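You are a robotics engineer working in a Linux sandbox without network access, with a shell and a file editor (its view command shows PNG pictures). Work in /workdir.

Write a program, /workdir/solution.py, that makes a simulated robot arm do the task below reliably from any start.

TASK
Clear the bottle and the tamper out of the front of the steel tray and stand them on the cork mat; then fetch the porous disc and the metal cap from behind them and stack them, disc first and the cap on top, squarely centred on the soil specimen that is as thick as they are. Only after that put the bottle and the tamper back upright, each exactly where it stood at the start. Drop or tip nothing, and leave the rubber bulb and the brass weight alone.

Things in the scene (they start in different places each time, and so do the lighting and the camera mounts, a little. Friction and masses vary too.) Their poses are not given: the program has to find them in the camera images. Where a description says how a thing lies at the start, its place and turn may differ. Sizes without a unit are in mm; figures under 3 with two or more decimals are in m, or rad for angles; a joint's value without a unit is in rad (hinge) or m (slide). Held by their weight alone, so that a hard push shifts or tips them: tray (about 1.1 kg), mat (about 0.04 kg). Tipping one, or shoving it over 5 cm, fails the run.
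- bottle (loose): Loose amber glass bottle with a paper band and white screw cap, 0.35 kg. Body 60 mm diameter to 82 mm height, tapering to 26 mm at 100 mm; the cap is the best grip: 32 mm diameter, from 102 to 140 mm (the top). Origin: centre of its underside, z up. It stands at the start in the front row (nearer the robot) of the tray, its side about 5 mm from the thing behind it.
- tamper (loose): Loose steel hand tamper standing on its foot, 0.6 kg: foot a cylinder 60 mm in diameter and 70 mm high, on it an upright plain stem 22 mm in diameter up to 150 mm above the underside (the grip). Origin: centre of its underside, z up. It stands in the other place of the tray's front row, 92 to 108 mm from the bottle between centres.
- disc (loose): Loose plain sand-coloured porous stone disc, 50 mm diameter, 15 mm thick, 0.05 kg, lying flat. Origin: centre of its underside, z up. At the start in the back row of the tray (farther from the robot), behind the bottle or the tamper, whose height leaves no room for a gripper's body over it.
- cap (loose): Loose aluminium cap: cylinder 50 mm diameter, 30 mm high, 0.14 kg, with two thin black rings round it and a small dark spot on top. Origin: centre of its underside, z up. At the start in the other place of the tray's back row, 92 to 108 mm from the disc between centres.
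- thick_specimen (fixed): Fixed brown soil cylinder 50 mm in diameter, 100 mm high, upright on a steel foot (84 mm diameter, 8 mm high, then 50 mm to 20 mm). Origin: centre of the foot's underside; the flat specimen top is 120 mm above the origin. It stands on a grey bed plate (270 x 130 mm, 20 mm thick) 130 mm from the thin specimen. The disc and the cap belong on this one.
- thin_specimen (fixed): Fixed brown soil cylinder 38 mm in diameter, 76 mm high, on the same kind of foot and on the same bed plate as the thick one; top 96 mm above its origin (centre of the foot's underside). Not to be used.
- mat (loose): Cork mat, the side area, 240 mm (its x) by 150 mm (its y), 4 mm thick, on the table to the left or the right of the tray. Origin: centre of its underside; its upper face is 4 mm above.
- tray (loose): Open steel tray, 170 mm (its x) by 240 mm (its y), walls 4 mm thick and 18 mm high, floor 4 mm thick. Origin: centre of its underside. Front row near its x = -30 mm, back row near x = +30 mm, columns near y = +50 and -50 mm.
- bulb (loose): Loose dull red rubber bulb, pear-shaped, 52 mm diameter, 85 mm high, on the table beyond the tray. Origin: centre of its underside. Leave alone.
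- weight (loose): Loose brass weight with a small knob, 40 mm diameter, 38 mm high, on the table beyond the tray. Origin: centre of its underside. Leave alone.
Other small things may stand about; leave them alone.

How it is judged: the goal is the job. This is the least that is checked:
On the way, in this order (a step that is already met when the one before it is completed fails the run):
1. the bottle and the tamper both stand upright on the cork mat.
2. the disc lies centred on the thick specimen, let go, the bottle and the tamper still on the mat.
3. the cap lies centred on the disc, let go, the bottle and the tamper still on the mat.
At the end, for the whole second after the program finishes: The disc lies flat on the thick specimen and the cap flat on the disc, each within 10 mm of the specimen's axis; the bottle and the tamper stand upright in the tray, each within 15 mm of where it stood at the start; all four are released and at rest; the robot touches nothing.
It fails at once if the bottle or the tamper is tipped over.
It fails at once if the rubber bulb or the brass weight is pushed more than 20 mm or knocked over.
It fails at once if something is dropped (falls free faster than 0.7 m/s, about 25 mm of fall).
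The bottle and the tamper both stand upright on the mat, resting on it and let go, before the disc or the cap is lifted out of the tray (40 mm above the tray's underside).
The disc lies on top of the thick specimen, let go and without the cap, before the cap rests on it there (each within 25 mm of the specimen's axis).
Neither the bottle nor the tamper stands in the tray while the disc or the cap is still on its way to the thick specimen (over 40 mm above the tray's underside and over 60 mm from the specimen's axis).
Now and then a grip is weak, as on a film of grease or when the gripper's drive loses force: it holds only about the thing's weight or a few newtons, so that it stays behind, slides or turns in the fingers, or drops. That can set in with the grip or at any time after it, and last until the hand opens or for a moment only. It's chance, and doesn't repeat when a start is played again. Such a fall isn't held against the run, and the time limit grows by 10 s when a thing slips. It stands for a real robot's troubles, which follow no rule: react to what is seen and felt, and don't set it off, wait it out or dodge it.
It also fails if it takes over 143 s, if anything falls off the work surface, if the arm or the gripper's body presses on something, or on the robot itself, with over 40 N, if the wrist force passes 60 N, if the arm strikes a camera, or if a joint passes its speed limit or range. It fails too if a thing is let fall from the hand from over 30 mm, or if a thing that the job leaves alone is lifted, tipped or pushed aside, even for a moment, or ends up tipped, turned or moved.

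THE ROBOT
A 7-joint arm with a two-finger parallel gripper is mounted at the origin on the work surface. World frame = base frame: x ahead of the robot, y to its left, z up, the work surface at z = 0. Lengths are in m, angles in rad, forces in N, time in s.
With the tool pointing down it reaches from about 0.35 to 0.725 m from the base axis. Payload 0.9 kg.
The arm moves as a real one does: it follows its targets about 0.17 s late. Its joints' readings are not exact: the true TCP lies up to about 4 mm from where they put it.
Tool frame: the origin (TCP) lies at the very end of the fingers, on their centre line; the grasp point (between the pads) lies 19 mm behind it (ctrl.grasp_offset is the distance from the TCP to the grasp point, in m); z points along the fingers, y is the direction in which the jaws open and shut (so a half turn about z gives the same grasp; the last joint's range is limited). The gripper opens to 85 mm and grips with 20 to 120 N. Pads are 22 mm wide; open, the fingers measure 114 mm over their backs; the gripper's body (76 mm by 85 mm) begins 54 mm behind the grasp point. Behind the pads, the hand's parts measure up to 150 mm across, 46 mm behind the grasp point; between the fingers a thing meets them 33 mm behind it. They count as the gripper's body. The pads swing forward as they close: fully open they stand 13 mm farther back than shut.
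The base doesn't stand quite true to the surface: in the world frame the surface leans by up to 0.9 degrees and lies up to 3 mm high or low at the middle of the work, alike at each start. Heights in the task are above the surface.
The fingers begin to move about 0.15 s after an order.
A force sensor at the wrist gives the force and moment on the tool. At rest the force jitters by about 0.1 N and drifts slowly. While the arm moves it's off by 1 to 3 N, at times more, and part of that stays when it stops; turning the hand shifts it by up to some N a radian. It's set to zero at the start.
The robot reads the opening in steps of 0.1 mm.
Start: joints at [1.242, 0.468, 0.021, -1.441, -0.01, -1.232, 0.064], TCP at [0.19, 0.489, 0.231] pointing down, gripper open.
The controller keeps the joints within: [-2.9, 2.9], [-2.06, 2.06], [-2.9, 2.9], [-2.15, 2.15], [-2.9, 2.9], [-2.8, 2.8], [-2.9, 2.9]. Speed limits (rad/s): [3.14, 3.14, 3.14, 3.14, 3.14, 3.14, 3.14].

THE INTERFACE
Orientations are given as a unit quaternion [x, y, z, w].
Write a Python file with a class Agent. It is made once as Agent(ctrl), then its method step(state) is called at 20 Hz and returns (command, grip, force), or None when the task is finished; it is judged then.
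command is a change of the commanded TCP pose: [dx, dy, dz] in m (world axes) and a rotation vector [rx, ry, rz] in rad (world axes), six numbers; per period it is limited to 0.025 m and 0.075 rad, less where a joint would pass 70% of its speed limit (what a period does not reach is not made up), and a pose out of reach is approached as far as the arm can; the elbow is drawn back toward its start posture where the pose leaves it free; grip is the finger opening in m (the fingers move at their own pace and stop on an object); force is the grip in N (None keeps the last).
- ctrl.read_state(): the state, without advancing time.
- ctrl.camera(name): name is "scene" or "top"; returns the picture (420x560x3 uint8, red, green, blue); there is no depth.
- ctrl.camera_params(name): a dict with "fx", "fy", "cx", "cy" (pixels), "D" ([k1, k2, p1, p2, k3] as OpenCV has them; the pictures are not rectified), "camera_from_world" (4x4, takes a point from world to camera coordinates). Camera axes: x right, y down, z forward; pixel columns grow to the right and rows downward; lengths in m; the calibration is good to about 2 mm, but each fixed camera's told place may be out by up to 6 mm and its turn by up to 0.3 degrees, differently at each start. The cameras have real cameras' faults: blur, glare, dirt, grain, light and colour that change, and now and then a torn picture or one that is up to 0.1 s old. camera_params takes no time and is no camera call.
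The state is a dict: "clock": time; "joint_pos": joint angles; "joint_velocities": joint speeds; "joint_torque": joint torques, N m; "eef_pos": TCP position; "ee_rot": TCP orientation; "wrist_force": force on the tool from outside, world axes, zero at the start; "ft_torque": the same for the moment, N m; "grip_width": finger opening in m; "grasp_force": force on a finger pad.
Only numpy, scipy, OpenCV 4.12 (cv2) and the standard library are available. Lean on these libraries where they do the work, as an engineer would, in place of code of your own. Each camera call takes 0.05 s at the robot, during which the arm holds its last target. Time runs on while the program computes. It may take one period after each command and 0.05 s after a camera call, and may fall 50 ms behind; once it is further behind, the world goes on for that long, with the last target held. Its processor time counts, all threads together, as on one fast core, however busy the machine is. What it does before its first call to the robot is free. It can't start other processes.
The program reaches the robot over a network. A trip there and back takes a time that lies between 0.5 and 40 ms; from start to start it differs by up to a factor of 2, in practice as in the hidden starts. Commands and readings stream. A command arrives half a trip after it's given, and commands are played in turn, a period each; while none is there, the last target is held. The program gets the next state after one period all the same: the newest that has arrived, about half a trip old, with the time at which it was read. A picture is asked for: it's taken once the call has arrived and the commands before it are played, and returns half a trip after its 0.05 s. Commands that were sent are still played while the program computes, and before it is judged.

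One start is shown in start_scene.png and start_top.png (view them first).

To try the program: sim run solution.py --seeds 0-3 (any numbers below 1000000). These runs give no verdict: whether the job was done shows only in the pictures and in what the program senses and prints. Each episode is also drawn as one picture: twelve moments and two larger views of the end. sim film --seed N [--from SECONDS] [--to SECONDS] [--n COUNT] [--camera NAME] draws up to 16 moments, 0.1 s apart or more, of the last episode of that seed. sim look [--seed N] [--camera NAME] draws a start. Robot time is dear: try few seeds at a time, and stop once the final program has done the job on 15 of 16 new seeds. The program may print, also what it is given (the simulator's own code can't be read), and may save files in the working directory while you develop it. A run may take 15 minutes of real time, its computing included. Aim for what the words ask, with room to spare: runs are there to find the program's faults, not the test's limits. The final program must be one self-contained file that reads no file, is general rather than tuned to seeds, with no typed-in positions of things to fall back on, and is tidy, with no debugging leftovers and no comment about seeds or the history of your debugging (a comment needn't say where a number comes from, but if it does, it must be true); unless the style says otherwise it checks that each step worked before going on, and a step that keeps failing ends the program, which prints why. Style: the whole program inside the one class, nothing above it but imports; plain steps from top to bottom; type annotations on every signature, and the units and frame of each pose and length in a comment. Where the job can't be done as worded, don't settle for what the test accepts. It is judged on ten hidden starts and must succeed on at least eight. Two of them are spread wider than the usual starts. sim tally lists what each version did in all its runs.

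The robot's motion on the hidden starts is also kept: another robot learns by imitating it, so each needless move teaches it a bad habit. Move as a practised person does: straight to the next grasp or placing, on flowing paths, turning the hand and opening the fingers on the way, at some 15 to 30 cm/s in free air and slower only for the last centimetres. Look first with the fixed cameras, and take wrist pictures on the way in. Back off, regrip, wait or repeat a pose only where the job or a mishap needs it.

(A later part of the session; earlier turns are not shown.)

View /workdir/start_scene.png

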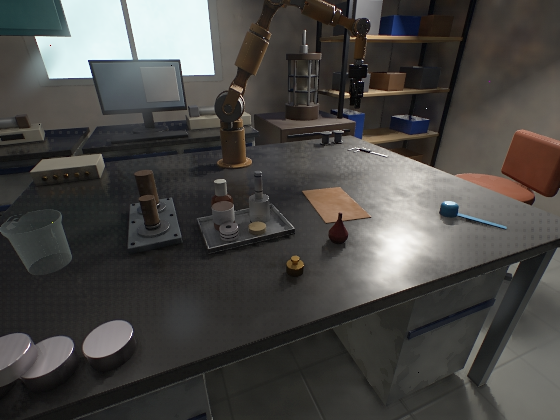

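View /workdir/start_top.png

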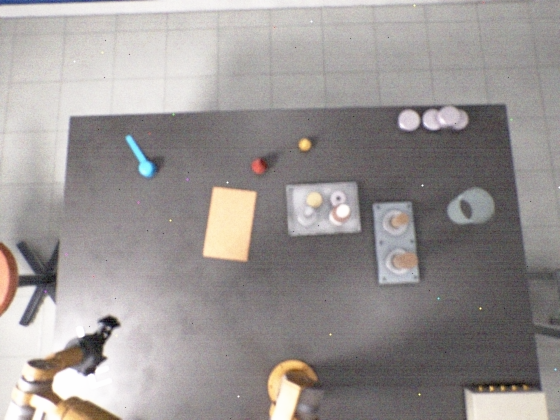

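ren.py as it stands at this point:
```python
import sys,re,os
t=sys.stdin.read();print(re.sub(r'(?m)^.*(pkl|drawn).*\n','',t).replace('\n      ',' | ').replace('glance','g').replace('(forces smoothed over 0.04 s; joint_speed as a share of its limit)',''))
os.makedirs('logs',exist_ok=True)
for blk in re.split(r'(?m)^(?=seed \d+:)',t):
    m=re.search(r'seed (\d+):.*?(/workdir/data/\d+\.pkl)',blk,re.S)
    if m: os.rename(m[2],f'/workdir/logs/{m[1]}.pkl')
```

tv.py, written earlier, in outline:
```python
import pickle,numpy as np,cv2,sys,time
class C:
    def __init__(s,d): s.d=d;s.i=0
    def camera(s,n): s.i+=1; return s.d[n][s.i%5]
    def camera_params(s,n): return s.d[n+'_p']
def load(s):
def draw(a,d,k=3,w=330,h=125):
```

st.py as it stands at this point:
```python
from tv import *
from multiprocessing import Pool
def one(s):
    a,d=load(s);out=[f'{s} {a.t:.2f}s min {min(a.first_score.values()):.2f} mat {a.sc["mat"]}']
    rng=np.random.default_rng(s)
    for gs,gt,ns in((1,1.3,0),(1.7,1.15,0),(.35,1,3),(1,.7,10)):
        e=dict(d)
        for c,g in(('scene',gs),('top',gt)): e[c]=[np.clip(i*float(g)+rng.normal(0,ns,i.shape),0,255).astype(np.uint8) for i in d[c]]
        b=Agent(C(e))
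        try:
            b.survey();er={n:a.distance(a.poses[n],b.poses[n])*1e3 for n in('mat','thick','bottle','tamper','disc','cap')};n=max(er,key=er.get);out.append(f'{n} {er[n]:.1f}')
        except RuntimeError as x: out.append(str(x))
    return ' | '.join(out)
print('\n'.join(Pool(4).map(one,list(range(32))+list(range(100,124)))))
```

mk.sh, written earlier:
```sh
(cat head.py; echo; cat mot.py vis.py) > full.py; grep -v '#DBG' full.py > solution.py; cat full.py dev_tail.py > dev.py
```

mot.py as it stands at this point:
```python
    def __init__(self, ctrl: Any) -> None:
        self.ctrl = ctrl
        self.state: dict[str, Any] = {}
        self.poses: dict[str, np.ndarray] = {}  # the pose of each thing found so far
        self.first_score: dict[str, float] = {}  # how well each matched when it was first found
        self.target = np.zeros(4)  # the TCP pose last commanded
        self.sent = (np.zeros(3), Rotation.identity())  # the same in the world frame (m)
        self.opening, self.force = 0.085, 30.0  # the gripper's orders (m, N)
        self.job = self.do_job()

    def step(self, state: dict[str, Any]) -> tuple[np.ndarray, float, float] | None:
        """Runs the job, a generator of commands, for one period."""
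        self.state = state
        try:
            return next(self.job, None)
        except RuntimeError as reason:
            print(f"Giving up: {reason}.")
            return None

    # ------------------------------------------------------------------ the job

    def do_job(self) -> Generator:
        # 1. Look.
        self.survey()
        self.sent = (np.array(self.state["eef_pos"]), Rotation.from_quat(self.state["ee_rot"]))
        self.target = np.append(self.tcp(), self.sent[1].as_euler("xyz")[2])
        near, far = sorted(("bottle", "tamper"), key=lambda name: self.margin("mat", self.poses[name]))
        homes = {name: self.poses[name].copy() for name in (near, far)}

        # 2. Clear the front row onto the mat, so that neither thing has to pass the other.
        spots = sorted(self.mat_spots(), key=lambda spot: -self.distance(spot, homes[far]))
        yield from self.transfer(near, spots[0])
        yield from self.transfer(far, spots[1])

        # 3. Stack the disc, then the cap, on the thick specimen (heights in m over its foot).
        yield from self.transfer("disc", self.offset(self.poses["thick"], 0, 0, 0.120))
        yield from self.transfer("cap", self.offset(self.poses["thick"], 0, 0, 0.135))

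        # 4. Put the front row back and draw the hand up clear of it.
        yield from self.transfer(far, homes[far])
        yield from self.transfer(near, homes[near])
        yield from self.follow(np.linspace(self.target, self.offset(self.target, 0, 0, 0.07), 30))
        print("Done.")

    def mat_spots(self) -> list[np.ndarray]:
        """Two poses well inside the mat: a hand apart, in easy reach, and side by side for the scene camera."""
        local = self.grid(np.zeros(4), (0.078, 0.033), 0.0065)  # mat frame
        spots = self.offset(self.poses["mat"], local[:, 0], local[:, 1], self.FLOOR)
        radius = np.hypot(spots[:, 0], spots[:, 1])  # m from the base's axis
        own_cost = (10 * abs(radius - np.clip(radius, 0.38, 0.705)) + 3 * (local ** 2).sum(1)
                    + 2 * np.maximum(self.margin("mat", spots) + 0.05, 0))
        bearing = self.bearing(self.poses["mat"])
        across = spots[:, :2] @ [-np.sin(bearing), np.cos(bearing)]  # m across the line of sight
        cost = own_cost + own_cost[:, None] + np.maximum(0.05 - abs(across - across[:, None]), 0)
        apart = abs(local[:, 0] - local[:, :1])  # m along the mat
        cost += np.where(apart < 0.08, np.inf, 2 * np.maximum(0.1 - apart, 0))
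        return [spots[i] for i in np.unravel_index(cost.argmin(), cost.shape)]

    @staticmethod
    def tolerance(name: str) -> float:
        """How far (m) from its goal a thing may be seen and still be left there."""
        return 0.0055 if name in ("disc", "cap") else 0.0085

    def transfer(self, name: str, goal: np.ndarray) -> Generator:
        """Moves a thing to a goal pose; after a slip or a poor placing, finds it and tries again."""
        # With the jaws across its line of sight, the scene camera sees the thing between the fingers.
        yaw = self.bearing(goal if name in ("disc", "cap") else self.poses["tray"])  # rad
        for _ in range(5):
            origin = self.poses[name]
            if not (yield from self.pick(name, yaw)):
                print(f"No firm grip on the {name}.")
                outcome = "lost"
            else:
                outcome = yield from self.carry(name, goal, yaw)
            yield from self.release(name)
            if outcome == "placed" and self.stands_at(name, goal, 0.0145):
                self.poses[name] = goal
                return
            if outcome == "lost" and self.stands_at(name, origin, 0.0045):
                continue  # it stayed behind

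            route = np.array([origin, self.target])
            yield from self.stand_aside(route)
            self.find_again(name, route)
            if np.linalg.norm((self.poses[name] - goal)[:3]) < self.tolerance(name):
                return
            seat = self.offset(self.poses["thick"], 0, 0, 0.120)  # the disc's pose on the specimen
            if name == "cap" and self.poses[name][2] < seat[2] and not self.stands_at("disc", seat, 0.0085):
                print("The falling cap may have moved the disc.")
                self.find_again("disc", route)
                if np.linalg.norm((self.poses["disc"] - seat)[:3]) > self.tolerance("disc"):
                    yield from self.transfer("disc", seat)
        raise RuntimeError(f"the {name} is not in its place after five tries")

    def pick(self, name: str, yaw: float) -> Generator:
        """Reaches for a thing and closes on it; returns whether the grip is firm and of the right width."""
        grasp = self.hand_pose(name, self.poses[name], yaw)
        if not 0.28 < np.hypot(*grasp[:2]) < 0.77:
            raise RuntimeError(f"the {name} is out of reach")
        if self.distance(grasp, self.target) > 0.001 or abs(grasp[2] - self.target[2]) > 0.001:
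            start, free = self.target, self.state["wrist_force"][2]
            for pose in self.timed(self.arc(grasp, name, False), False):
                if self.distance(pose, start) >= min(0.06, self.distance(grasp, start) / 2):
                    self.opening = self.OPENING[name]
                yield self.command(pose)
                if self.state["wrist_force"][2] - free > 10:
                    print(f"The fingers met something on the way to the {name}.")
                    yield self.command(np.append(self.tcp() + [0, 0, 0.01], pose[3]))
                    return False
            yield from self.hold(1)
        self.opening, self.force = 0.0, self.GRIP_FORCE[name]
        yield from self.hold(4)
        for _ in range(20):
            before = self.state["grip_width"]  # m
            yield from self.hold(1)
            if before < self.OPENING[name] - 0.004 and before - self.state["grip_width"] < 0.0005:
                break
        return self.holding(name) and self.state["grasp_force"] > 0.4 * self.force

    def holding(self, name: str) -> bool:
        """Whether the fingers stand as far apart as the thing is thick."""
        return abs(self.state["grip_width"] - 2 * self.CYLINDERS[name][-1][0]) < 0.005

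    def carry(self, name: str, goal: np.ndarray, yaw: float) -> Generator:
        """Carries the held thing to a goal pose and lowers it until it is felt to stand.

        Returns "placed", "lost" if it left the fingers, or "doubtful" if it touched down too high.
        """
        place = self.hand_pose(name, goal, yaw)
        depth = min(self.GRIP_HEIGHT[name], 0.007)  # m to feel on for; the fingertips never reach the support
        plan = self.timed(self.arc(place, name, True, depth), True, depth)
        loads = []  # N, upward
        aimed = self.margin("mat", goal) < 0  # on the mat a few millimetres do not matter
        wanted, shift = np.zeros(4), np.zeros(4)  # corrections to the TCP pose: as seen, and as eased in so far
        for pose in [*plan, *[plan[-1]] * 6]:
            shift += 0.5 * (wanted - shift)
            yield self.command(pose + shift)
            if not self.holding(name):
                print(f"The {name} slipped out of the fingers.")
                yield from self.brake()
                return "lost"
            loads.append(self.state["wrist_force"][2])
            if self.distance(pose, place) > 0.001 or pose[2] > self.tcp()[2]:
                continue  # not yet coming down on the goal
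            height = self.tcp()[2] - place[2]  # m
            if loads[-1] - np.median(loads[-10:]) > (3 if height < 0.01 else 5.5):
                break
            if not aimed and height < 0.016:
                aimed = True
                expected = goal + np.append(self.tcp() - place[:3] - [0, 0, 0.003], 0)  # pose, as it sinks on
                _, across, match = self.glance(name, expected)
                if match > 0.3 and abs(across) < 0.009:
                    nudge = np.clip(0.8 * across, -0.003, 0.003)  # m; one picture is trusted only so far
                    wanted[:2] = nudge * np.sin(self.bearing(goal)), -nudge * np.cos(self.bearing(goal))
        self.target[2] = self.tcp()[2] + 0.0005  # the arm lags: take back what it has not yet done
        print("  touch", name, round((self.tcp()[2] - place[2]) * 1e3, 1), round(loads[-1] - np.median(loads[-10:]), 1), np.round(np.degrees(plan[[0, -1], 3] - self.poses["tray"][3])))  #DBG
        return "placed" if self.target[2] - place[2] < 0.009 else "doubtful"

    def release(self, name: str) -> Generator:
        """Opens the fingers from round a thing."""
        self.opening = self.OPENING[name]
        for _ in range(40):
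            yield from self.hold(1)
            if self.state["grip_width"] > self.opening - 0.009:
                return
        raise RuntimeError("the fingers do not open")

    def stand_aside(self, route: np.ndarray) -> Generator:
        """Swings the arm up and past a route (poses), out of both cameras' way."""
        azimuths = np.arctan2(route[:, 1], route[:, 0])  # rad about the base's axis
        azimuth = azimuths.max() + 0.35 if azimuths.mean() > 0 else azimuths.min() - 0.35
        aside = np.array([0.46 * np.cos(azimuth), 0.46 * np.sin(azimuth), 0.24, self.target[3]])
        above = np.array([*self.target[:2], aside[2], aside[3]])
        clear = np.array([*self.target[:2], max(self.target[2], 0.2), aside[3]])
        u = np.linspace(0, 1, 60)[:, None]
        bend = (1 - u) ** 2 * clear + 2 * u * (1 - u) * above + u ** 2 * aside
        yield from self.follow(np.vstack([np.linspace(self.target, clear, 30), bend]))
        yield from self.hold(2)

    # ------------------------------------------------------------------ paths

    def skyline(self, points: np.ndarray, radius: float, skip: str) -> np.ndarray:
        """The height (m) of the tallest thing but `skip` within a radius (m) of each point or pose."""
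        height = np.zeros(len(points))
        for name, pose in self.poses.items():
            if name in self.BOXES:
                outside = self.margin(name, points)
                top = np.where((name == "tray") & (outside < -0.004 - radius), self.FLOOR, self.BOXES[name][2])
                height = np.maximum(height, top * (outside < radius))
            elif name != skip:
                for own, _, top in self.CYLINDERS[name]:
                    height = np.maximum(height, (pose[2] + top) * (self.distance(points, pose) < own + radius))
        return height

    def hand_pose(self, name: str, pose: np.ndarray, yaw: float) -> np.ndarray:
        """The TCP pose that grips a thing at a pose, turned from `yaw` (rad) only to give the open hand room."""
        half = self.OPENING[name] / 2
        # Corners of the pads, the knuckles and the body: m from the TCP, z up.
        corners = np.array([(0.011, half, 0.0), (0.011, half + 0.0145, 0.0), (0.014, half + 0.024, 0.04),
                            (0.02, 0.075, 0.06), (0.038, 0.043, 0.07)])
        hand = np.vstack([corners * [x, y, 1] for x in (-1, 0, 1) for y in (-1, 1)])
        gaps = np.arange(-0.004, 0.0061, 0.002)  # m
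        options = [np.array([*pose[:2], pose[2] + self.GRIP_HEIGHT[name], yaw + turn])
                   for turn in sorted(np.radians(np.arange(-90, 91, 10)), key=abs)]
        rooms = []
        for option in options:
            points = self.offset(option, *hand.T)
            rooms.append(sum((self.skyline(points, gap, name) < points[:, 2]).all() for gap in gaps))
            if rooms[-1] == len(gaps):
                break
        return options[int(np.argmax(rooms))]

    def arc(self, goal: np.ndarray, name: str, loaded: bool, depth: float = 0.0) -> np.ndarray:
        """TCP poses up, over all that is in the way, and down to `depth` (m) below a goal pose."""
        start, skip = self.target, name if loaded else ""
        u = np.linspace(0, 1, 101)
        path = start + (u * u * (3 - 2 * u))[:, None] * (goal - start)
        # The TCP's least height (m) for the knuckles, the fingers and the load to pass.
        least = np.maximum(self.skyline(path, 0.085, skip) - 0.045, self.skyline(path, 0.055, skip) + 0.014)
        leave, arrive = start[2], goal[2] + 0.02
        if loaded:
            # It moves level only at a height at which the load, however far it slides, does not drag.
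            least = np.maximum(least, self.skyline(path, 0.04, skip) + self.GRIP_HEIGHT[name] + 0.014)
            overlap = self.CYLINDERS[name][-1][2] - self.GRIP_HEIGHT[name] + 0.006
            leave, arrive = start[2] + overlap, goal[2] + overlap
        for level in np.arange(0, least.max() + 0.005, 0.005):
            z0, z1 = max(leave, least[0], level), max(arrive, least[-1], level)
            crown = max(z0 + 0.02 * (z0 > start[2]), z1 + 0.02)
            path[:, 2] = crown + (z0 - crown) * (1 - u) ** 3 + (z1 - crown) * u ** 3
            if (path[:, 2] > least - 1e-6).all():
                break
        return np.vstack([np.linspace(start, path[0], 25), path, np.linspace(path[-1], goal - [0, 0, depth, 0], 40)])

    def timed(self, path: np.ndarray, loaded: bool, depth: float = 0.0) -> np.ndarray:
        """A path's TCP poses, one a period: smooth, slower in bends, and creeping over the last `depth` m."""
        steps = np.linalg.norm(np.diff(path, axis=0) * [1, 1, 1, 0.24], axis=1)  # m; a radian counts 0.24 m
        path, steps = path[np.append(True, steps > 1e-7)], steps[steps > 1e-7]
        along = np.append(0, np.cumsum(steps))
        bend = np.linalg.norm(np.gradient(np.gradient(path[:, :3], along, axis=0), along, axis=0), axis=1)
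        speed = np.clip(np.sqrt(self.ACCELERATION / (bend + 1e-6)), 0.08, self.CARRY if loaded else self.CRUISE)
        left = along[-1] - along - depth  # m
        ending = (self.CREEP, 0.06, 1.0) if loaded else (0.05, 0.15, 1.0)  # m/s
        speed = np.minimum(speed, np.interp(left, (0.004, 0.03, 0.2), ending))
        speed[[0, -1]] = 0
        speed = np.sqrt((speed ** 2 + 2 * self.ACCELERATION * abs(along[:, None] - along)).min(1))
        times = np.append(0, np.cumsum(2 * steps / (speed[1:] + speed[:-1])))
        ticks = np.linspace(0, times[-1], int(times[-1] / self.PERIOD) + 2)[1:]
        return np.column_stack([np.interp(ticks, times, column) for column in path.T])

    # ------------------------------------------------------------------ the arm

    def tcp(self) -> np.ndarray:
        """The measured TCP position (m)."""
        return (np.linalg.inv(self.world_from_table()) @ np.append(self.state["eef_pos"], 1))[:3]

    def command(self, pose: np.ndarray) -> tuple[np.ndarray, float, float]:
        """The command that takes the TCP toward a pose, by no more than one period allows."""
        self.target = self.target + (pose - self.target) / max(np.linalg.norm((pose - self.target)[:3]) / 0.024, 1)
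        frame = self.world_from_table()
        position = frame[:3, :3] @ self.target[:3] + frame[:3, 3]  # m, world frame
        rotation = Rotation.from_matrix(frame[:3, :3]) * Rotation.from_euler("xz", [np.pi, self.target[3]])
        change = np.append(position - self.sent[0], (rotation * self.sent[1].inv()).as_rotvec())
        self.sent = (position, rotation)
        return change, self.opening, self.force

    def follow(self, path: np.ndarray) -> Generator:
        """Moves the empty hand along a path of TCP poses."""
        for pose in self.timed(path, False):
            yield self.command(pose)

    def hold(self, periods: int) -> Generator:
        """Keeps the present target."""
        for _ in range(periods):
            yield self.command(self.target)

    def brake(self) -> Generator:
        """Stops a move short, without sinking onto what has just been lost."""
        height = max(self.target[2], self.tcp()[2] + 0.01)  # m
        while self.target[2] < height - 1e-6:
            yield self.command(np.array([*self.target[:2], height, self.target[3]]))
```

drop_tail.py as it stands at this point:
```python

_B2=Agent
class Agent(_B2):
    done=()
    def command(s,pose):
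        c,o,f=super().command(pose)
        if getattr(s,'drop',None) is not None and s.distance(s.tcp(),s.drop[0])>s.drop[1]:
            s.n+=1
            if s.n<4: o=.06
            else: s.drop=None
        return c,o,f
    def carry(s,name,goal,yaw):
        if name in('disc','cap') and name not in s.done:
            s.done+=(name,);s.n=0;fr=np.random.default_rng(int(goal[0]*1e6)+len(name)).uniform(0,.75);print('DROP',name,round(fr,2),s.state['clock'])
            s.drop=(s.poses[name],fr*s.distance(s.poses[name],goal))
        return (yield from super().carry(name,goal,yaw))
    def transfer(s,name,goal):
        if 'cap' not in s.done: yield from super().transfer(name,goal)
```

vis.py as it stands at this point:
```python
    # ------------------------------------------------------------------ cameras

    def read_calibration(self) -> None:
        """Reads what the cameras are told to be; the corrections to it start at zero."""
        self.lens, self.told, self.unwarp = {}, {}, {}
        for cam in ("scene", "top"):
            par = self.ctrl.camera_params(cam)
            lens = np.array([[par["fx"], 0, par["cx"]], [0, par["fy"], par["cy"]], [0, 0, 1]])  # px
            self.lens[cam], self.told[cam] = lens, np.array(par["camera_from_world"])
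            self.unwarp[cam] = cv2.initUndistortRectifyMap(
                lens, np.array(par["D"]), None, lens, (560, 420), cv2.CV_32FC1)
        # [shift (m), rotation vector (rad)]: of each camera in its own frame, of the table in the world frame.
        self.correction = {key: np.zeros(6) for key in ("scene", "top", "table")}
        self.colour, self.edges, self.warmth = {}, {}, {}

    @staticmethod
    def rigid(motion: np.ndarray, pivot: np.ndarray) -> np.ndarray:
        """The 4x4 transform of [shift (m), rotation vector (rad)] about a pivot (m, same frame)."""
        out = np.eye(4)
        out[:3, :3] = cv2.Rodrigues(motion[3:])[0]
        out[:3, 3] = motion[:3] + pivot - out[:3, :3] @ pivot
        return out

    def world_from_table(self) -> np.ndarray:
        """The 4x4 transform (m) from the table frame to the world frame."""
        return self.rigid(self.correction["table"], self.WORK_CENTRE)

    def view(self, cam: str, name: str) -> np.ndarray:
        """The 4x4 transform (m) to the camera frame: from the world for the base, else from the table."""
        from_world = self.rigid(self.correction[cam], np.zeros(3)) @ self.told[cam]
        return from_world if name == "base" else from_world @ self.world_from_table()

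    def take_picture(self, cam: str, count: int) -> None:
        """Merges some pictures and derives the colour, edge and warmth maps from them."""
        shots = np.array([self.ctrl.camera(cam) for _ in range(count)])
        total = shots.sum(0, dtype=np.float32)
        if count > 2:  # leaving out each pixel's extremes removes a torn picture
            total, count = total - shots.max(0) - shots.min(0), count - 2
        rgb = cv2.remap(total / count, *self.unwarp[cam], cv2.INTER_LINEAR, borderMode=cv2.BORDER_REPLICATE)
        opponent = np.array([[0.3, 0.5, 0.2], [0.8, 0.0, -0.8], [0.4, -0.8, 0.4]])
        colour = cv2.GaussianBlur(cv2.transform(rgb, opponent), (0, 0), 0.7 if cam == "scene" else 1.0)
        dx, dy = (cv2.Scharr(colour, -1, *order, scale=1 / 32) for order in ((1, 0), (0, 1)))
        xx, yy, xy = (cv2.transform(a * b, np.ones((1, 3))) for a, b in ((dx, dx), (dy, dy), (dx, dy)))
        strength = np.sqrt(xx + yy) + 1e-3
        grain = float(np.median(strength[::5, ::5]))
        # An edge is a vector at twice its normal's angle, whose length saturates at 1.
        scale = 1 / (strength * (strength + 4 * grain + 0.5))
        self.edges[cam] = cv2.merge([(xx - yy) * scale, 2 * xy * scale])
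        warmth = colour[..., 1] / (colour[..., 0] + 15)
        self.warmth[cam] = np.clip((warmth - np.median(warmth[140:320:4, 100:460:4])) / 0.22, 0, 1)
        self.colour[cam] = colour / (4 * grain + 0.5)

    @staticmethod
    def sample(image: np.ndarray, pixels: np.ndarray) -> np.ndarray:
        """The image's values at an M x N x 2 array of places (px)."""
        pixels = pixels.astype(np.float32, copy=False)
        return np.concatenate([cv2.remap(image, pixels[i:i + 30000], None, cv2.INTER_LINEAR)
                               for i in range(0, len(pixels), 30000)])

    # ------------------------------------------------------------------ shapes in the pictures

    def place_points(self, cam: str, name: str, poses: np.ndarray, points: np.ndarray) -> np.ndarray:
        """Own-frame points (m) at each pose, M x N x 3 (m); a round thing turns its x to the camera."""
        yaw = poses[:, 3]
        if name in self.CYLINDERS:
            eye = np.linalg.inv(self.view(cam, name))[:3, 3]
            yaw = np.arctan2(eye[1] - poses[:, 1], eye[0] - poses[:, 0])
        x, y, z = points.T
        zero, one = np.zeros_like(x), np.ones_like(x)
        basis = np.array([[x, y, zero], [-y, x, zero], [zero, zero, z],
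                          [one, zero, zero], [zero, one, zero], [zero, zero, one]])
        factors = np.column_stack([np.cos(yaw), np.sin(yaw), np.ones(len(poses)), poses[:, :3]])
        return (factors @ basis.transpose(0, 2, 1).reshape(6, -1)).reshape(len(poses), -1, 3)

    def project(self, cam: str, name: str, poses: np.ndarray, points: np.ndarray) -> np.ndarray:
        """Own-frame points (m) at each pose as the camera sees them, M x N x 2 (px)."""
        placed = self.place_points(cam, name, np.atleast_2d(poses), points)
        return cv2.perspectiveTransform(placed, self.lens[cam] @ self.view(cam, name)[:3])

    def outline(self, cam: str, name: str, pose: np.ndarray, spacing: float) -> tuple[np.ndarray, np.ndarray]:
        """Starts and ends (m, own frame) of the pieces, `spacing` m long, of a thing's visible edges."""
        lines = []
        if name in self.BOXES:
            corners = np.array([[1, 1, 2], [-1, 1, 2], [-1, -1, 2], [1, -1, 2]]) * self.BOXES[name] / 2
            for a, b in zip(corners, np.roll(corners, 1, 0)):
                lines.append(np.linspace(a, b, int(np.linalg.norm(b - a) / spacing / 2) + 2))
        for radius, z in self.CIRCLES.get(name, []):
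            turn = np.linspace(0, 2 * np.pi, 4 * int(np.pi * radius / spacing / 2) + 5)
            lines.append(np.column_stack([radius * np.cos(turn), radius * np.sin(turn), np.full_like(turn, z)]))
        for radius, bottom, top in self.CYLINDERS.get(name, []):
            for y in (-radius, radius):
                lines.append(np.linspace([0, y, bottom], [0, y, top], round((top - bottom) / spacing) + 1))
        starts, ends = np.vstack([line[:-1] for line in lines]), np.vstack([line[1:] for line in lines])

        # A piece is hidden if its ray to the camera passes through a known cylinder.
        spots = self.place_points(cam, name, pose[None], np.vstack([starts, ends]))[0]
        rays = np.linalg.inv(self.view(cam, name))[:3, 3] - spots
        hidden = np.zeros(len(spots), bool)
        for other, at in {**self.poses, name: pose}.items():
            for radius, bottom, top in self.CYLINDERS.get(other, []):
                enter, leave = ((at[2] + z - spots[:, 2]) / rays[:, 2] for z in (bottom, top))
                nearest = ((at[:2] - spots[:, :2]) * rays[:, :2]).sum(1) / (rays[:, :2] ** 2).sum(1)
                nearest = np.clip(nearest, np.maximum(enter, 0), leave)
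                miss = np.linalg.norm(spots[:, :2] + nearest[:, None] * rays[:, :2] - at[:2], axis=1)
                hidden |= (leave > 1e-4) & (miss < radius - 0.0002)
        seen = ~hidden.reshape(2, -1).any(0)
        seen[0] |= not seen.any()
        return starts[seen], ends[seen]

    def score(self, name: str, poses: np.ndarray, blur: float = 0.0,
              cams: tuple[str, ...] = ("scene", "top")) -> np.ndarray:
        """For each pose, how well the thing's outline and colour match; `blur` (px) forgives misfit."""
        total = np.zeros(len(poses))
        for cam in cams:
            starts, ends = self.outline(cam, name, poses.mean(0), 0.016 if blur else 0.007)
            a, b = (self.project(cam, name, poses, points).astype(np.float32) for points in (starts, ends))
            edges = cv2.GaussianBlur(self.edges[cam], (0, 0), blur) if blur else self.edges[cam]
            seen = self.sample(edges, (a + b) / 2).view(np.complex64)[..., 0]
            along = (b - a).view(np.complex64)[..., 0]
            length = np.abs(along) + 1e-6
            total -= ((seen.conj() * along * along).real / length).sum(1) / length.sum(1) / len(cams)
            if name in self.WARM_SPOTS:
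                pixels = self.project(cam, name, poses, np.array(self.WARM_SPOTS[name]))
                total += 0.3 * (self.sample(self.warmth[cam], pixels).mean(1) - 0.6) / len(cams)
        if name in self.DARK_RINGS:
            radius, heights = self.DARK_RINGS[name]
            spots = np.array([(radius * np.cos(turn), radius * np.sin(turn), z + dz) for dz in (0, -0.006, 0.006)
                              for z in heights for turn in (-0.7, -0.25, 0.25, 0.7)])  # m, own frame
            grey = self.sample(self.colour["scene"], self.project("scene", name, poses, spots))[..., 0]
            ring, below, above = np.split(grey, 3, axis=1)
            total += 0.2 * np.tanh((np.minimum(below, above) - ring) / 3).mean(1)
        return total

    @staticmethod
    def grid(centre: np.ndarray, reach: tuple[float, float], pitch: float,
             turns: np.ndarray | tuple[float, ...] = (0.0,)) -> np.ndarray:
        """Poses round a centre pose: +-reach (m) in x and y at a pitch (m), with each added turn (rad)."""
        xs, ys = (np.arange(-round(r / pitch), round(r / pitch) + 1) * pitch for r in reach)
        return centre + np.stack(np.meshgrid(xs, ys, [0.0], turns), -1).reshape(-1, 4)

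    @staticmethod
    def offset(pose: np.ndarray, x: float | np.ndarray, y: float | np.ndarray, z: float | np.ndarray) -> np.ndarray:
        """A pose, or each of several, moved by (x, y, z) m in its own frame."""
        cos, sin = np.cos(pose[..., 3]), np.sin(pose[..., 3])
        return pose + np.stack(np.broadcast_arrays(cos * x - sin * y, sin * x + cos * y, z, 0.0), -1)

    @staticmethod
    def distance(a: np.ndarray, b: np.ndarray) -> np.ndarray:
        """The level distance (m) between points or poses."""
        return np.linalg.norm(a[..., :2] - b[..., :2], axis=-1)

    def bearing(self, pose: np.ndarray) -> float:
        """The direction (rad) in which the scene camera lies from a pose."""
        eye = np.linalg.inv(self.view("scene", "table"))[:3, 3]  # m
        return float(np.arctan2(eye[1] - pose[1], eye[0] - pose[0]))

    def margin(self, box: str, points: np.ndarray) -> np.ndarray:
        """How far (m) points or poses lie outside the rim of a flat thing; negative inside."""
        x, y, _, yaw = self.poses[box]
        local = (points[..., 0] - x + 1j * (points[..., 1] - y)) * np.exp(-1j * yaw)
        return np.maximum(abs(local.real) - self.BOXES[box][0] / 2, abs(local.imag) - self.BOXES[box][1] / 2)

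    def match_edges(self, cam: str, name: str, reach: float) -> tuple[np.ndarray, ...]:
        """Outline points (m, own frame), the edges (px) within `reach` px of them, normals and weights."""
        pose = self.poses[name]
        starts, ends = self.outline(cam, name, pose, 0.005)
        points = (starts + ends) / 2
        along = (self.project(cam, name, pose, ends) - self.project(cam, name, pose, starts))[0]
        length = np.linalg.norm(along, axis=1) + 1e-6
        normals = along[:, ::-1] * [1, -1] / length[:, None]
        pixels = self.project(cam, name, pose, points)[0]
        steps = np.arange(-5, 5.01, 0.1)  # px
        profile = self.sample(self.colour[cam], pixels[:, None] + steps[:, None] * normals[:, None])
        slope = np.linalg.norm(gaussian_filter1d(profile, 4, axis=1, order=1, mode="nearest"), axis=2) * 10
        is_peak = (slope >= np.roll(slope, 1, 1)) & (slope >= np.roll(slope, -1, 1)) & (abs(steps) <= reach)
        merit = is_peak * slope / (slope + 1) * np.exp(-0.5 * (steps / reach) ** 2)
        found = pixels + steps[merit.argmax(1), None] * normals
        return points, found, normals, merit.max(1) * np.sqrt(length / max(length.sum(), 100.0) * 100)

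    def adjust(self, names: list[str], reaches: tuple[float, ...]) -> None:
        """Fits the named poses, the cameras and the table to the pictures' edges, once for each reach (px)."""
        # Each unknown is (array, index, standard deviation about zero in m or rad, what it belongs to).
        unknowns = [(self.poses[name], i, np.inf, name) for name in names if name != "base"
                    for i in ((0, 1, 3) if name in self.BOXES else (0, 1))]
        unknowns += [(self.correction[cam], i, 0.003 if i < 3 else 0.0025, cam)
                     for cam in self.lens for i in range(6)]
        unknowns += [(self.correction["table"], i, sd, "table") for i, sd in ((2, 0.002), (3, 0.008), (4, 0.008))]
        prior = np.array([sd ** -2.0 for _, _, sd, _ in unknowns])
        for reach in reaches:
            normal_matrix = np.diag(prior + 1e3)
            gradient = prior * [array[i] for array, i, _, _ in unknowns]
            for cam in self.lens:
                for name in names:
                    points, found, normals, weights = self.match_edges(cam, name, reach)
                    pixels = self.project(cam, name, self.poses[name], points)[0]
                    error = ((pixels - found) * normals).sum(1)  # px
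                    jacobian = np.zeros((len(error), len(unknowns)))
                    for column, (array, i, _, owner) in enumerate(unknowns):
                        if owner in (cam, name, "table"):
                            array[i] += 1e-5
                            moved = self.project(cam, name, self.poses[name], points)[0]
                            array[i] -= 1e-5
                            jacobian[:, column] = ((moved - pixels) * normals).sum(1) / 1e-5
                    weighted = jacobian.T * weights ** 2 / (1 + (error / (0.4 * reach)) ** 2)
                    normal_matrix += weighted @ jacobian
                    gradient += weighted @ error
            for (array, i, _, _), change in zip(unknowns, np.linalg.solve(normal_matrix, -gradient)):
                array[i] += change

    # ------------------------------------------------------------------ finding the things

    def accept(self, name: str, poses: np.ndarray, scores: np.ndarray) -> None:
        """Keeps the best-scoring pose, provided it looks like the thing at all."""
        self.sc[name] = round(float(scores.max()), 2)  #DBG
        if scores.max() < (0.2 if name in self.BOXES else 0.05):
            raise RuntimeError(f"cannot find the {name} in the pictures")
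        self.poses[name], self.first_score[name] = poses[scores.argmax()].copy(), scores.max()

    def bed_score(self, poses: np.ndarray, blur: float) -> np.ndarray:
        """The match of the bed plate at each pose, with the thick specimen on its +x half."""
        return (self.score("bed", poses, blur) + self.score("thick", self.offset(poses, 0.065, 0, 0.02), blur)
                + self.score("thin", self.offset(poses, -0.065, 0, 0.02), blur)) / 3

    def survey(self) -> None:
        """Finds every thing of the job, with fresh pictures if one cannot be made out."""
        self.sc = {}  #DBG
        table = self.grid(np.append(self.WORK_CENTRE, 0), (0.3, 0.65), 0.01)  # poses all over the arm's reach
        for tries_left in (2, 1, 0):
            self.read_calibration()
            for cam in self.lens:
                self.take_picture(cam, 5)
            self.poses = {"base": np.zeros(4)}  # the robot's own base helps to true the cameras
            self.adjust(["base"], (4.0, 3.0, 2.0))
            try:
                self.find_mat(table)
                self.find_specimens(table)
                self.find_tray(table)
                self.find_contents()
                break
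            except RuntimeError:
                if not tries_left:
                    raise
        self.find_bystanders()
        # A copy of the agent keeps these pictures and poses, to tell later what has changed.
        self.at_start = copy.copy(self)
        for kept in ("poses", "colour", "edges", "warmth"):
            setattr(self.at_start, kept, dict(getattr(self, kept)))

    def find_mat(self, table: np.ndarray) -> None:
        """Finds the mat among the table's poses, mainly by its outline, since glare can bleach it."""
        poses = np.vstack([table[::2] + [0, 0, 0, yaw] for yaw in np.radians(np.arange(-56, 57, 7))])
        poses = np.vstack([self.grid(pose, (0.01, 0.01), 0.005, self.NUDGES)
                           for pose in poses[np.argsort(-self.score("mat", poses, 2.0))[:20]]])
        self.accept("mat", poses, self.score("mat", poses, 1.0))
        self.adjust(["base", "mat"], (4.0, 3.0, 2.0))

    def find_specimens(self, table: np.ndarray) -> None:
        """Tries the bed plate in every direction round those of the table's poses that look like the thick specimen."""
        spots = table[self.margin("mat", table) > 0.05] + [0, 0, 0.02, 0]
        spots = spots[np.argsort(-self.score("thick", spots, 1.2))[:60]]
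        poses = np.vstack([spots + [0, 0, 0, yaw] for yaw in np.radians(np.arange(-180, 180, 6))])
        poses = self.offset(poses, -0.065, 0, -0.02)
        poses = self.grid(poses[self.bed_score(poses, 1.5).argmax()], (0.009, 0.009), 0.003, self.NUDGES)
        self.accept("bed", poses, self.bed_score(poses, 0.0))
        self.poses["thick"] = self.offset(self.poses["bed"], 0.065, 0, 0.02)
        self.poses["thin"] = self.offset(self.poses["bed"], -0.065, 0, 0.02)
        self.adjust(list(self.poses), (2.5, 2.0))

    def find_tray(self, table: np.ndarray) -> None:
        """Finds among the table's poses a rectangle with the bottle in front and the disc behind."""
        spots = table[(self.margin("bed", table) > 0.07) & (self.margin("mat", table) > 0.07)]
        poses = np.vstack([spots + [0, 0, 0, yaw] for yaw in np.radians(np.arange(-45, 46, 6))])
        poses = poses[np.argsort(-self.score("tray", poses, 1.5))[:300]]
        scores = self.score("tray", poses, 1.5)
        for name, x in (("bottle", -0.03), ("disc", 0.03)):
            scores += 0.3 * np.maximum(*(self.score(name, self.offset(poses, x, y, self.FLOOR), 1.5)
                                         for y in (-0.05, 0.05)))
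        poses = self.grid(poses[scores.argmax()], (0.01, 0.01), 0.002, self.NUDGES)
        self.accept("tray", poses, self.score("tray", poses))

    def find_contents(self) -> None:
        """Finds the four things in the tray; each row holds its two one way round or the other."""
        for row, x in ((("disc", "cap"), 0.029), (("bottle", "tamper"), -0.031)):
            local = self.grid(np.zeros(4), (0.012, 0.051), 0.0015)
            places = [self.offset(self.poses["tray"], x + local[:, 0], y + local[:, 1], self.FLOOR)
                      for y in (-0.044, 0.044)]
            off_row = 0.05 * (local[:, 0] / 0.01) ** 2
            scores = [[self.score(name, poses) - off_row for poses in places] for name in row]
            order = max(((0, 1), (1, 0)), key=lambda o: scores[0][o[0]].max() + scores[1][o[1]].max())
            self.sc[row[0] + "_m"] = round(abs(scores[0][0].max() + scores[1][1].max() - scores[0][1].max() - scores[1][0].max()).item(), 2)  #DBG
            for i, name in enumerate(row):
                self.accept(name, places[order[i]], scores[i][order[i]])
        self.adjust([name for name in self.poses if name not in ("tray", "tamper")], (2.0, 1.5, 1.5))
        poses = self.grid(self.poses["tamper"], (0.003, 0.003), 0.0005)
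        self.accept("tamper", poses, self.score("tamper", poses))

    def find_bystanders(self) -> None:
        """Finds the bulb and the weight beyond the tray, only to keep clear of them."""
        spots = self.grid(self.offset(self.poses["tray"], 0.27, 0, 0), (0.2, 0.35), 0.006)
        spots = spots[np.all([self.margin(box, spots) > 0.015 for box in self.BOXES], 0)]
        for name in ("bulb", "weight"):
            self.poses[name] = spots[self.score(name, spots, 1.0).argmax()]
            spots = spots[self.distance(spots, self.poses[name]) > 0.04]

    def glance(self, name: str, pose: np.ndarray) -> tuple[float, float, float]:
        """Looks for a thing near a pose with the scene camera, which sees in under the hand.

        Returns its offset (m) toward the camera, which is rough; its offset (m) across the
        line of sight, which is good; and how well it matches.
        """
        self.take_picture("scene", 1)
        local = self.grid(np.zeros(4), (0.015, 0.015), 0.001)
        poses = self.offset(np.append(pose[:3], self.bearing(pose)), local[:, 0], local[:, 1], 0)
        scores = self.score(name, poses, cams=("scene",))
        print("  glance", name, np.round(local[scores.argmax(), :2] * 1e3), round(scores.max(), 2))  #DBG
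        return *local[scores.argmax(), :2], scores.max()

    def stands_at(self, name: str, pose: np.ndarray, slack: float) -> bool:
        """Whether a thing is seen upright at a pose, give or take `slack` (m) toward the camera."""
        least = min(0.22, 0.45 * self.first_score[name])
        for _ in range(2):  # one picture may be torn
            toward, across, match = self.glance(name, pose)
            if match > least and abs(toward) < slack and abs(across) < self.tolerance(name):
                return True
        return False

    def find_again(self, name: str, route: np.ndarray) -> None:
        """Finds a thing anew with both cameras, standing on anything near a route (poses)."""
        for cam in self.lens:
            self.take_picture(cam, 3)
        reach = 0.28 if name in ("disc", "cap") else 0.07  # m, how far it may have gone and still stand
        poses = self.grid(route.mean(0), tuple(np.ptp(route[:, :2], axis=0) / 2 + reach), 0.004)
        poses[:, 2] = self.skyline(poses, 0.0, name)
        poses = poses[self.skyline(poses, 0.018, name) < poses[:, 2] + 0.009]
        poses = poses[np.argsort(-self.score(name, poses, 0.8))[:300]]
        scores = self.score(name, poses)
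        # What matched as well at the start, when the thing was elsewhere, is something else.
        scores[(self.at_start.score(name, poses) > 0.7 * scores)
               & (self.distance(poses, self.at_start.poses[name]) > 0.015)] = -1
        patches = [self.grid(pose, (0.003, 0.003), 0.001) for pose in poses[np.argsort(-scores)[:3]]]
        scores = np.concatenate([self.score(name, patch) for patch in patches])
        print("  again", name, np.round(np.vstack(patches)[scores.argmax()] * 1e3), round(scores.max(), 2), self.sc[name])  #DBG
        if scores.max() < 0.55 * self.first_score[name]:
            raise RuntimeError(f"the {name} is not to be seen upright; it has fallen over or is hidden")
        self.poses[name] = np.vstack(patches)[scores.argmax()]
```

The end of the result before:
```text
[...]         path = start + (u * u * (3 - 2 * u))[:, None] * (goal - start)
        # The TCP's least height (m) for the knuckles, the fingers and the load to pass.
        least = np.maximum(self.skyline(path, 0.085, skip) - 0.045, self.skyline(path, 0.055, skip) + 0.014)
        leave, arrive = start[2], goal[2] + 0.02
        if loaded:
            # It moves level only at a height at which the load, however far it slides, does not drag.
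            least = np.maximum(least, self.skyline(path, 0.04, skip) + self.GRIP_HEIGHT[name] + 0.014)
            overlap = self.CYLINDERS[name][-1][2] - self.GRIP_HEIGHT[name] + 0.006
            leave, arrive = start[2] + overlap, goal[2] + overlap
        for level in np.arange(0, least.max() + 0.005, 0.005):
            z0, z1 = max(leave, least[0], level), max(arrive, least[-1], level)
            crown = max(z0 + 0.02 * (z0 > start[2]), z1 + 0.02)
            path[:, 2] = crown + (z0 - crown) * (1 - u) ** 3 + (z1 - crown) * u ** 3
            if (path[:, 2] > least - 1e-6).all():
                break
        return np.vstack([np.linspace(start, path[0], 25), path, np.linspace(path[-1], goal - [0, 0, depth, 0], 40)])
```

```bash
cd /workdir; python3 - <<'E'
m=open('mot.py').read()
m=m.replace("(0.038, 0.043, 0.07)])","(0.038, 0.043, 0.07), (0.038, 0.014, 0.07)])").replace("# Corners of the pads, the knuckles and the body: m from the TCP, z up.","# Outer points of the pads, the knuckles and the body: m from the TCP, y along the jaws, z up.")
m=m.replace("        return options[int","""        if max(rooms) == 0:
            raise RuntimeError(f"there is no room for the hand round the {name}")
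        return options[int""")
open('mot.py','w').write(m)
E
sh mk.sh
cat dev.py - > chk.py <<'E'
_B2=Agent
class Agent(_B2):
    def stands_at(s,*a): return False
E
sed "s/name in('disc','cap')/name in('bottle','tamper')/; s/if 'cap' not in s.done/if len(s.done)<2/" drop_tail.py | cat dev.py - > droptest.py
sim run chk.py --seeds 32 | python3 ren.py; sim run droptest.py --seeds 33-34 | python3 ren.py
```

```text
seed 32: ran (30.74 s, 0.9 s of it while the program computed)
  peaks : {'wrist_N': 18.4, 'joint_speed': 0.23}
  printed: | touch bottle -1.4 12.0 [-26. -26.] | again bottle [ 487. -227.    4. -275.] 0.63 0.55 | touch tamper -0.1 9.1 [-26. -26.] | again tamper [ 592. -188.    4. -275.] 0.64 0.37 | g disc [-8.  2.] 0.58 | touch disc 2.4 8.7 [-35. -35.] | again disc [ 453.  359.  140. -357.] 0.44 0.8
    Giving up: the disc is not to be seen upright; it has fallen over or is hidden.
    FINAL cap [ 3.5 -5.5] 0.06 disc [ 1.  -0.5] 0.60 bottle [15.   0.5] -0.17 tamper [-10.5  15. ] -0.04 r_thick 0.578
1 run

seed 33: ran (10.71 s, 0.82 s of it while the program computed)
  peaks : {'wrist_N': 6.6, 'joint_speed': 0.2}
  printed:
    DROP bottle 0.3 5.2
    The bottle slipped out of the fingers. | g bottle [15. 11.] -0.15 | g bottle [15. 13.] -0.15 | again bottle [ 499.  198.    4. -201.] 0.32 0.61
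    Giving up: the bottle is not to be seen upright; it has fallen over or is hidden.
    FINAL cap [ 3.5 14. ] 0.29 disc [ 0.5 -1. ] 0.25 bottle [-15. -14.] -0.15 tamper [ 1.5 -0.5] 0.48 r_thick 0.488
seed 34: ran (10.52 s, 0.7 s of it while the program computed)
  peaks : {'wrist_N': 4.69, 'joint_speed': 0.16}
  printed:
    DROP bottle 0.28 5.1833
    The bottle slipped out of the fingers. | g bottle [3. 2.] -0.15 | g bottle [ 3. -2.] -0.12 | again bottle [ 581. -134.    4. -229.] 0.24 0.48
    Giving up: the bottle is not to be seen upright; it has fallen over or is hidden.
    FINAL cap [  1.5 -12.5] 0.21 disc [10.5 -4. ] 0.25 bottle [3.5 6. ] -0.12 tamper [1.  0.5] 0.49 r_thick 0.579
2 run
```

```bash
cd /workdir; cat > t8.py <<'E'
import pickle,cv2,numpy as np
r=[]
for s in(32,33,34):
    P=pickle.load(open(f'logs/{s}.pkl','rb'))['pics']
    r.append(cv2.resize(np.hstack([P[-4][2][90:290,120:440],P[-1][2][120:320,100:420]]),None,fx=2.3,fy=2.3,interpolation=cv2.INTER_CUBIC))
cv2.imwrite('a.png',np.vstack(r)[...,::-1])
E
python3 t8.py
```

View /workdir/a.png

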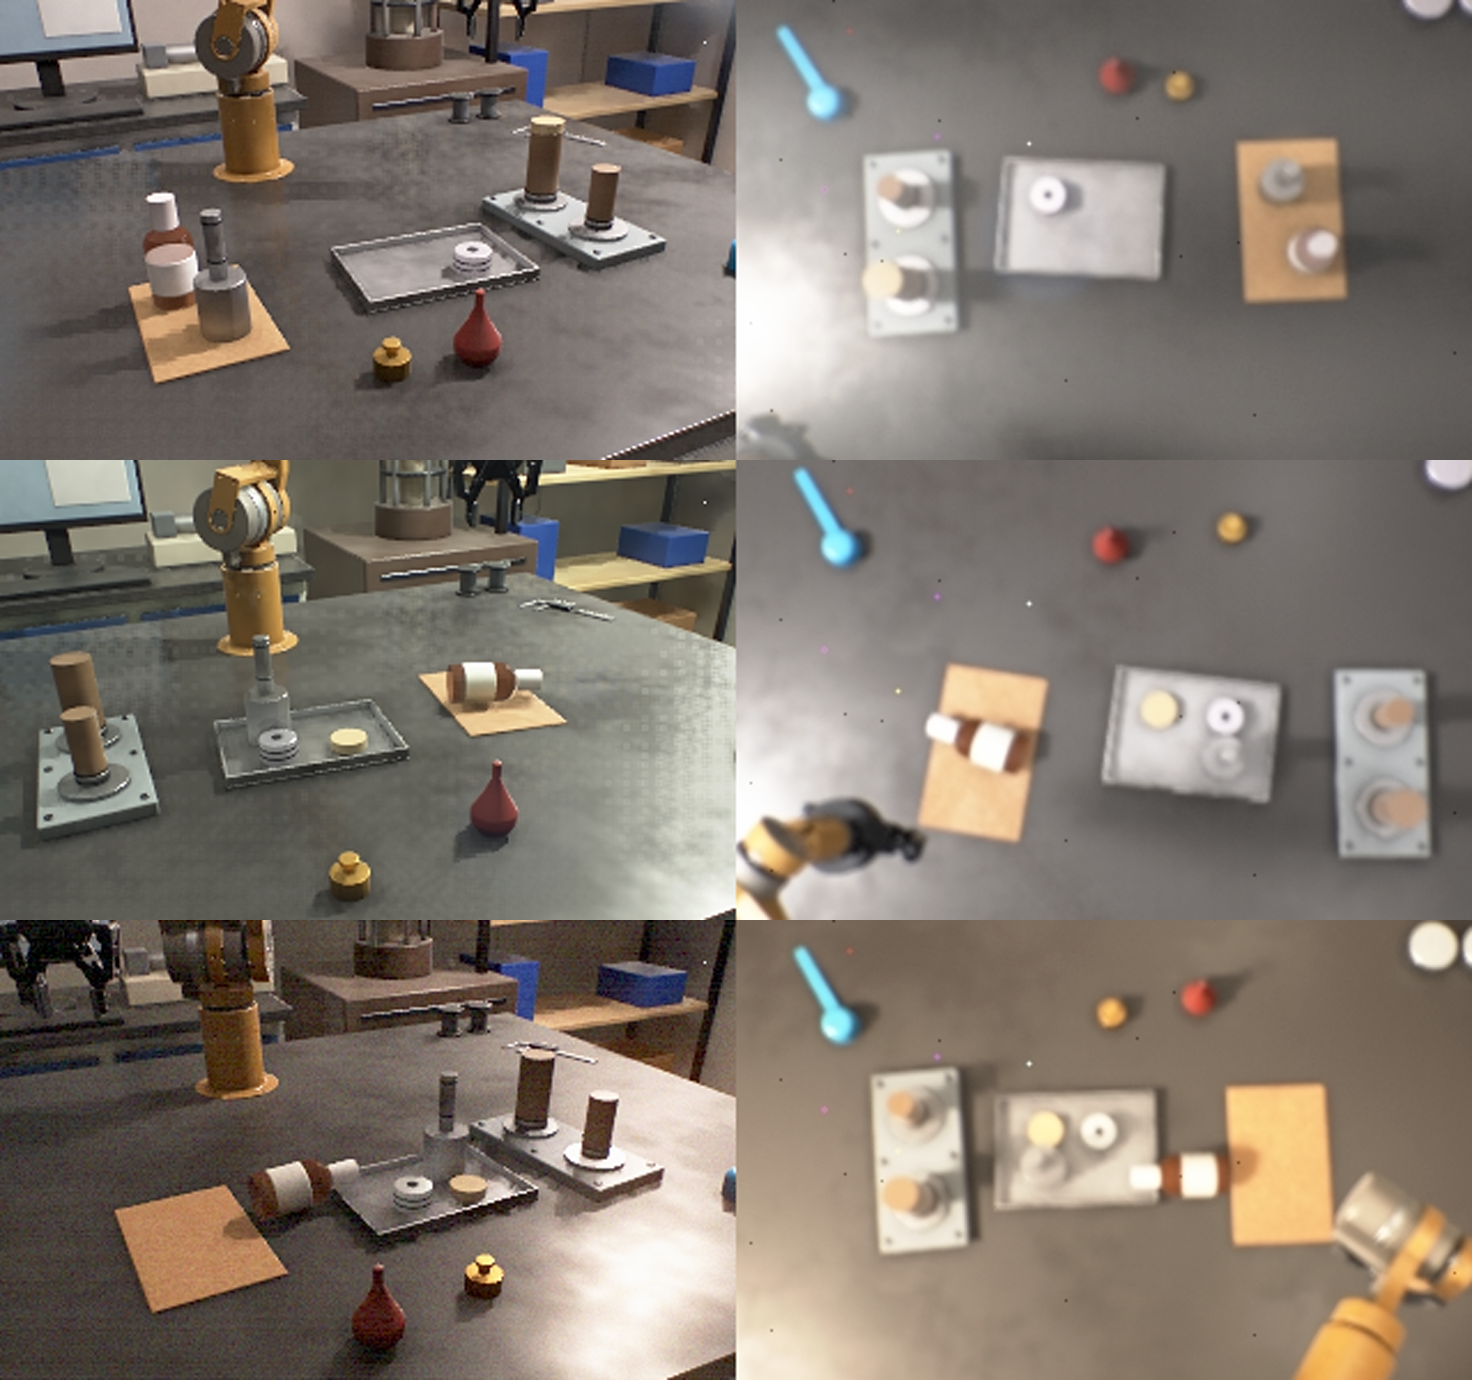

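```bash
cd /workdir; python3 - <<'E'
v=open('vis.py').read()
a=v.index("        scores = self.score(name, poses)\n        # What")
v=v[:a]+'''        # What matched as well in both cameras at the start, when the thing was elsewhere, is something else.
        gain = np.max([self.score(name, poses, cams=(cam,)) - self.at_start.score(name, poses, cams=(cam,))
                       for cam in self.lens], 0)
        is_other = (gain < 0.2) & (self.distance(poses, self.at_start.poses[name]) > 0.015)
        rough = self.score(name, poses) - is_other
        poses = self.grid(poses[rough.argmax()], (0.005, 0.005), 0.001)
        scores = self.score(name, poses)
        print("  again", name, np.round(poses[scores.argmax()] * 1e3), round(scores.max(), 2), self.sc[name], round(gain[rough.argmax()], 2))  #DBG
        if rough.max() < 0 or scores.max() < (0.4 if name in ("disc", "cap") else 0.6) * self.first_score[name]:
            raise RuntimeError(f"the {name} is not to be seen upright; it has fallen over or is hidden")
        self.poses[name] = poses[scores.argmax()]
'''
open('vis.py','w').write(v)
E
sh mk.sh; cat > t9.py <<'E'
from tv import *
def again(a,name,sc,tp):
    a.ctrl=C(dict(scene=sc*2,top=tp*2))
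    try: a.find_again(name,np.array([a.at_start.poses[name],a.poses['thick']]));print('      vs thick',(a.poses[name]-a.poses['thick'])[:3]*1e3)
    except RuntimeError as e: print(e)
for s,names in[(20,'dc'),(21,'dc'),(22,'dc'),(23,'dc'),(32,'--d')]+[(s,'c') for s in(24,25,26,27,28,29,30,31,111,115,118)]:
    a,D=load(s);P=D['pics'][10:];print(s,end='')
    I=[i for i in range(1,len(P)) if P[i][1]=='top' and P[i-1][1]=='scene']
    a.poses['bottle'],a.poses['tamper']=a.mat_spots()
    for i,n in zip(I,names):
        if n=='-': continue
        if n=='c': a.poses['disc']=a.poses['thick']+[0,0,.12,0]
        again(a,dict(d='disc',c='cap')[n],[p[2] for p in P[i-3:i]],[p[2] for p in P[i:i+3]])
        if s==21 and n=='c': print(a.stands_at('disc',a.poses['disc'],.0085));again(a,'disc',[p[2] for p in P[i-3:i]],[p[2] for p in P[i:i+3]])
E
python3 t9.py
```

```text
20  again disc [  456.    58.     4. -1492.] 0.79 0.79 0.97
      vs thick [  65.  -242.4  -16. ]
  again cap [  400.   168.     0. -1492.] 0.62 0.66 0.83
      vs thick [   9.  -131.7  -20. ]
21  again disc [ 491.  180.    0. -131.] 0.47 0.75 0.74
      vs thick [  7.7 -88.1 -20. ]
  again cap [ 594.  536.    0. -131.] 0.29 0.66 0.72
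      vs thick [111.  268.4 -20. ]
  glance disc [4. 1.] 0.3
True
  again disc [ 267.  503.    0. -131.] 0.29 0.75 0.77
the disc is not to be seen upright; it has fallen over or is hidden
22  again disc [654.  96.   4.  61.] 0.65 0.62 0.76
      vs thick [  35.6 -231.   -16. ]
  again cap [637.  42.   4.  61.] 0.45 0.78 0.65
      vs thick [  18.5 -285.2  -16. ]
23  again disc [ 525. -195.    0. 1457.] 0.9 0.7 1.03
      vs thick [ 35.8 106.6 -20. ]
  again cap [ 449. -174.    0. 1457.] 0.68 0.8 0.76
      vs thick [-40.3 127.6 -20. ]
32  again disc [  453.   360.   140. -1580.] 0.46 0.8 0.21
      vs thick [ -0.5   2.  120. ]
24  again cap [ 456. -338.  155. 1527.] 0.8 0.77 0.87
      vs thick [  0.5  -1.7 135. ]
25  again cap [  530.  -287.   155. -1562.] 0.75 0.77 0.66
      vs thick [ -2.4  -1.9 135. ]
26  again cap [637. 265. 155.  -9.] 0.75 0.68 0.67
      vs thick [ -0.3  -0.7 135. ]
27  again cap [ 439. -394.  155. 1492.] 0.81 0.71 0.82
      vs thick [ -1.9  -1.2 135. ]
28  again cap [ 600. -170.  155.  -26.] 0.92 0.87 0.88
      vs thick [ -0.3  -0.6 135. ]
29  again cap [  387.  -320.   155. -1632.] 0.71 0.78 0.72
      vs thick [ -2.3   0.1 135. ]
30  again cap [560. 299. 155. -26.] 0.7 0.78 1.05
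      vs thick [  3.1   3.8 135. ]
31  again cap [ 439. -355.  155. 1510.] 0.79 0.64 0.69
      vs thick [ -2.3   1.  135. ]
111  again cap [  388.   255.   155. -1475.] 0.62 0.71 0.69
      vs thick [  0.9  -0.3 135. ]
115  again cap [ 658. -203.  155.   44.] 0.74 0.71 0.59
      vs thick [ -2.7  -1.8 135. ]
118  again cap [  431.  -340.   155. -1562.] 0.73 0.69 0.74
      vs thick [ -1.4   0.1 135. ]
```

```bash
cd /workdir; python3 - <<'E'
v=open('vis.py').read()
v=v.replace('''pose: np.ndarray, spacing: float) -> tuple[np.ndarray, np.ndarray]:
        """Starts and ends (m, own frame) of the pieces, `spacing` m long, of a thing's visible edges."""''','''pose: np.ndarray, spacing: float,
                others: dict[str, np.ndarray]) -> tuple[np.ndarray, np.ndarray]:
        """Starts and ends (m, own frame) of a thing's edges, cut every `spacing` m, as seen past other things."""''')
v=v.replace("{**self.poses, name: pose}","{**others, name: pose}").replace("pose, 0.005)","pose, 0.005, self.poses)").replace("0.016 if blur else 0.007)","0.016 if blur else 0.007, others)")
v=v.replace('''        total = np.zeros(len(poses))
''','''        total = np.zeros(len(poses))
        # Other things hide the same part of it only as long as the poses lie close together (m).
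        others = self.poses if (np.ptp(poses[:, :3], axis=0) < [0.12, 0.12, 0.001]).all() else {}
''')
v=v.replace("(0.4 if name in","(0.5 if name in")
open('vis.py','w').write(v)
m=open('mot.py').read()
m=m.replace(''' and not self.stands_at("disc", seat, 0.0085):
                print("The falling cap may have moved the disc.")
''',''':  # in falling it may have struck the disc
''')
open('mot.py','w').write(m)
E
sh mk.sh; sed -i 's/p,.006)/p,.006,a.poses)/' tv.py; python3 t9.py | head -24
cat > t10.py <<'E'
from tv import *
# disc on the specimen: match after release against the bare specimen, scene camera
for s in list(range(26,33))+[111,115,118]:
    a,D=load(s);T={l[1]['clock']:l for l in D['log']}
    P=[p for p in D['pics'][10:] if p[1]=='scene' and a.distance(T[p[0]][3],a.poses['thick'])<.03]
    im=P[1][2] if s!=32 else D['pics'][-4][2]
    a.ctrl=C(dict(scene=[im]*5));a.take_picture('scene',1);g=a.grid(a.poses['thick']+[0,0,.12,0],(.006,.006),.001)
    n=a.score('disc',g,0,('scene',));o=a.at_start.score('disc',g,0,('scene',));print(s,n.max().round(2),o[n.argmax()].round(2))
E
python3 t10.py; OMP_NUM_THREADS=1 python3 st.py | awk '{print $4,$6}' | sort | head -4
```

```text
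20  again disc [  456.    58.     4. -1492.] 0.79 0.79 0.97
      vs thick [  65.  -242.4  -16. ]
  again cap [  400.   168.     0. -1492.] 0.62 0.66 0.9
      vs thick [   9.  -131.7  -20. ]
21  again disc [ 491.  180.    0. -131.] 0.47 0.75 0.64
      vs thick [  7.7 -88.1 -20. ]
  again cap [ 594.  536.    0. -131.] 0.29 0.66 0.65
the cap is not to be seen upright; it has fallen over or is hidden
  glance disc [4. 1.] 0.3
True
  again disc [ 267.  503.    0. -131.] 0.29 0.75 0.77
the disc is not to be seen upright; it has fallen over or is hidden
22  again disc [654.  96.   4.  61.] 0.65 0.62 0.76
      vs thick [  35.6 -231.   -16. ]
  again cap [637.  42.   4.  61.] 0.45 0.78 0.68
      vs thick [  18.5 -285.2  -16. ]
23  again disc [ 525. -195.    0. 1457.] 0.9 0.7 1.03
      vs thick [ 35.8 106.6 -20. ]
  again cap [ 449. -174.    0. 1457.] 0.68 0.8 0.76
      vs thick [-40.3 127.6 -20. ]
32  again disc [  453.   360.   140. -1580.] 0.46 0.8 0.21
      vs thick [ -0.5   2.  120. ]
24  again cap [ 456. -338.  155. 1527.] 0.8 0.77 0.87
      vs thick [  0.5  -1.7 135. ]
26 0.66 0.25
27 0.6 0.21
28 0.73 0.24
29 0.61 0.12
30 0.64 0.3
31 0.67 0.16
32 0.59 0.37
111 0.69 0.21
115 0.68 0.35
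118 0.49 0.12
0.21 0.83
0.23 0.86
0.28 0.84
0.30 0.71
```

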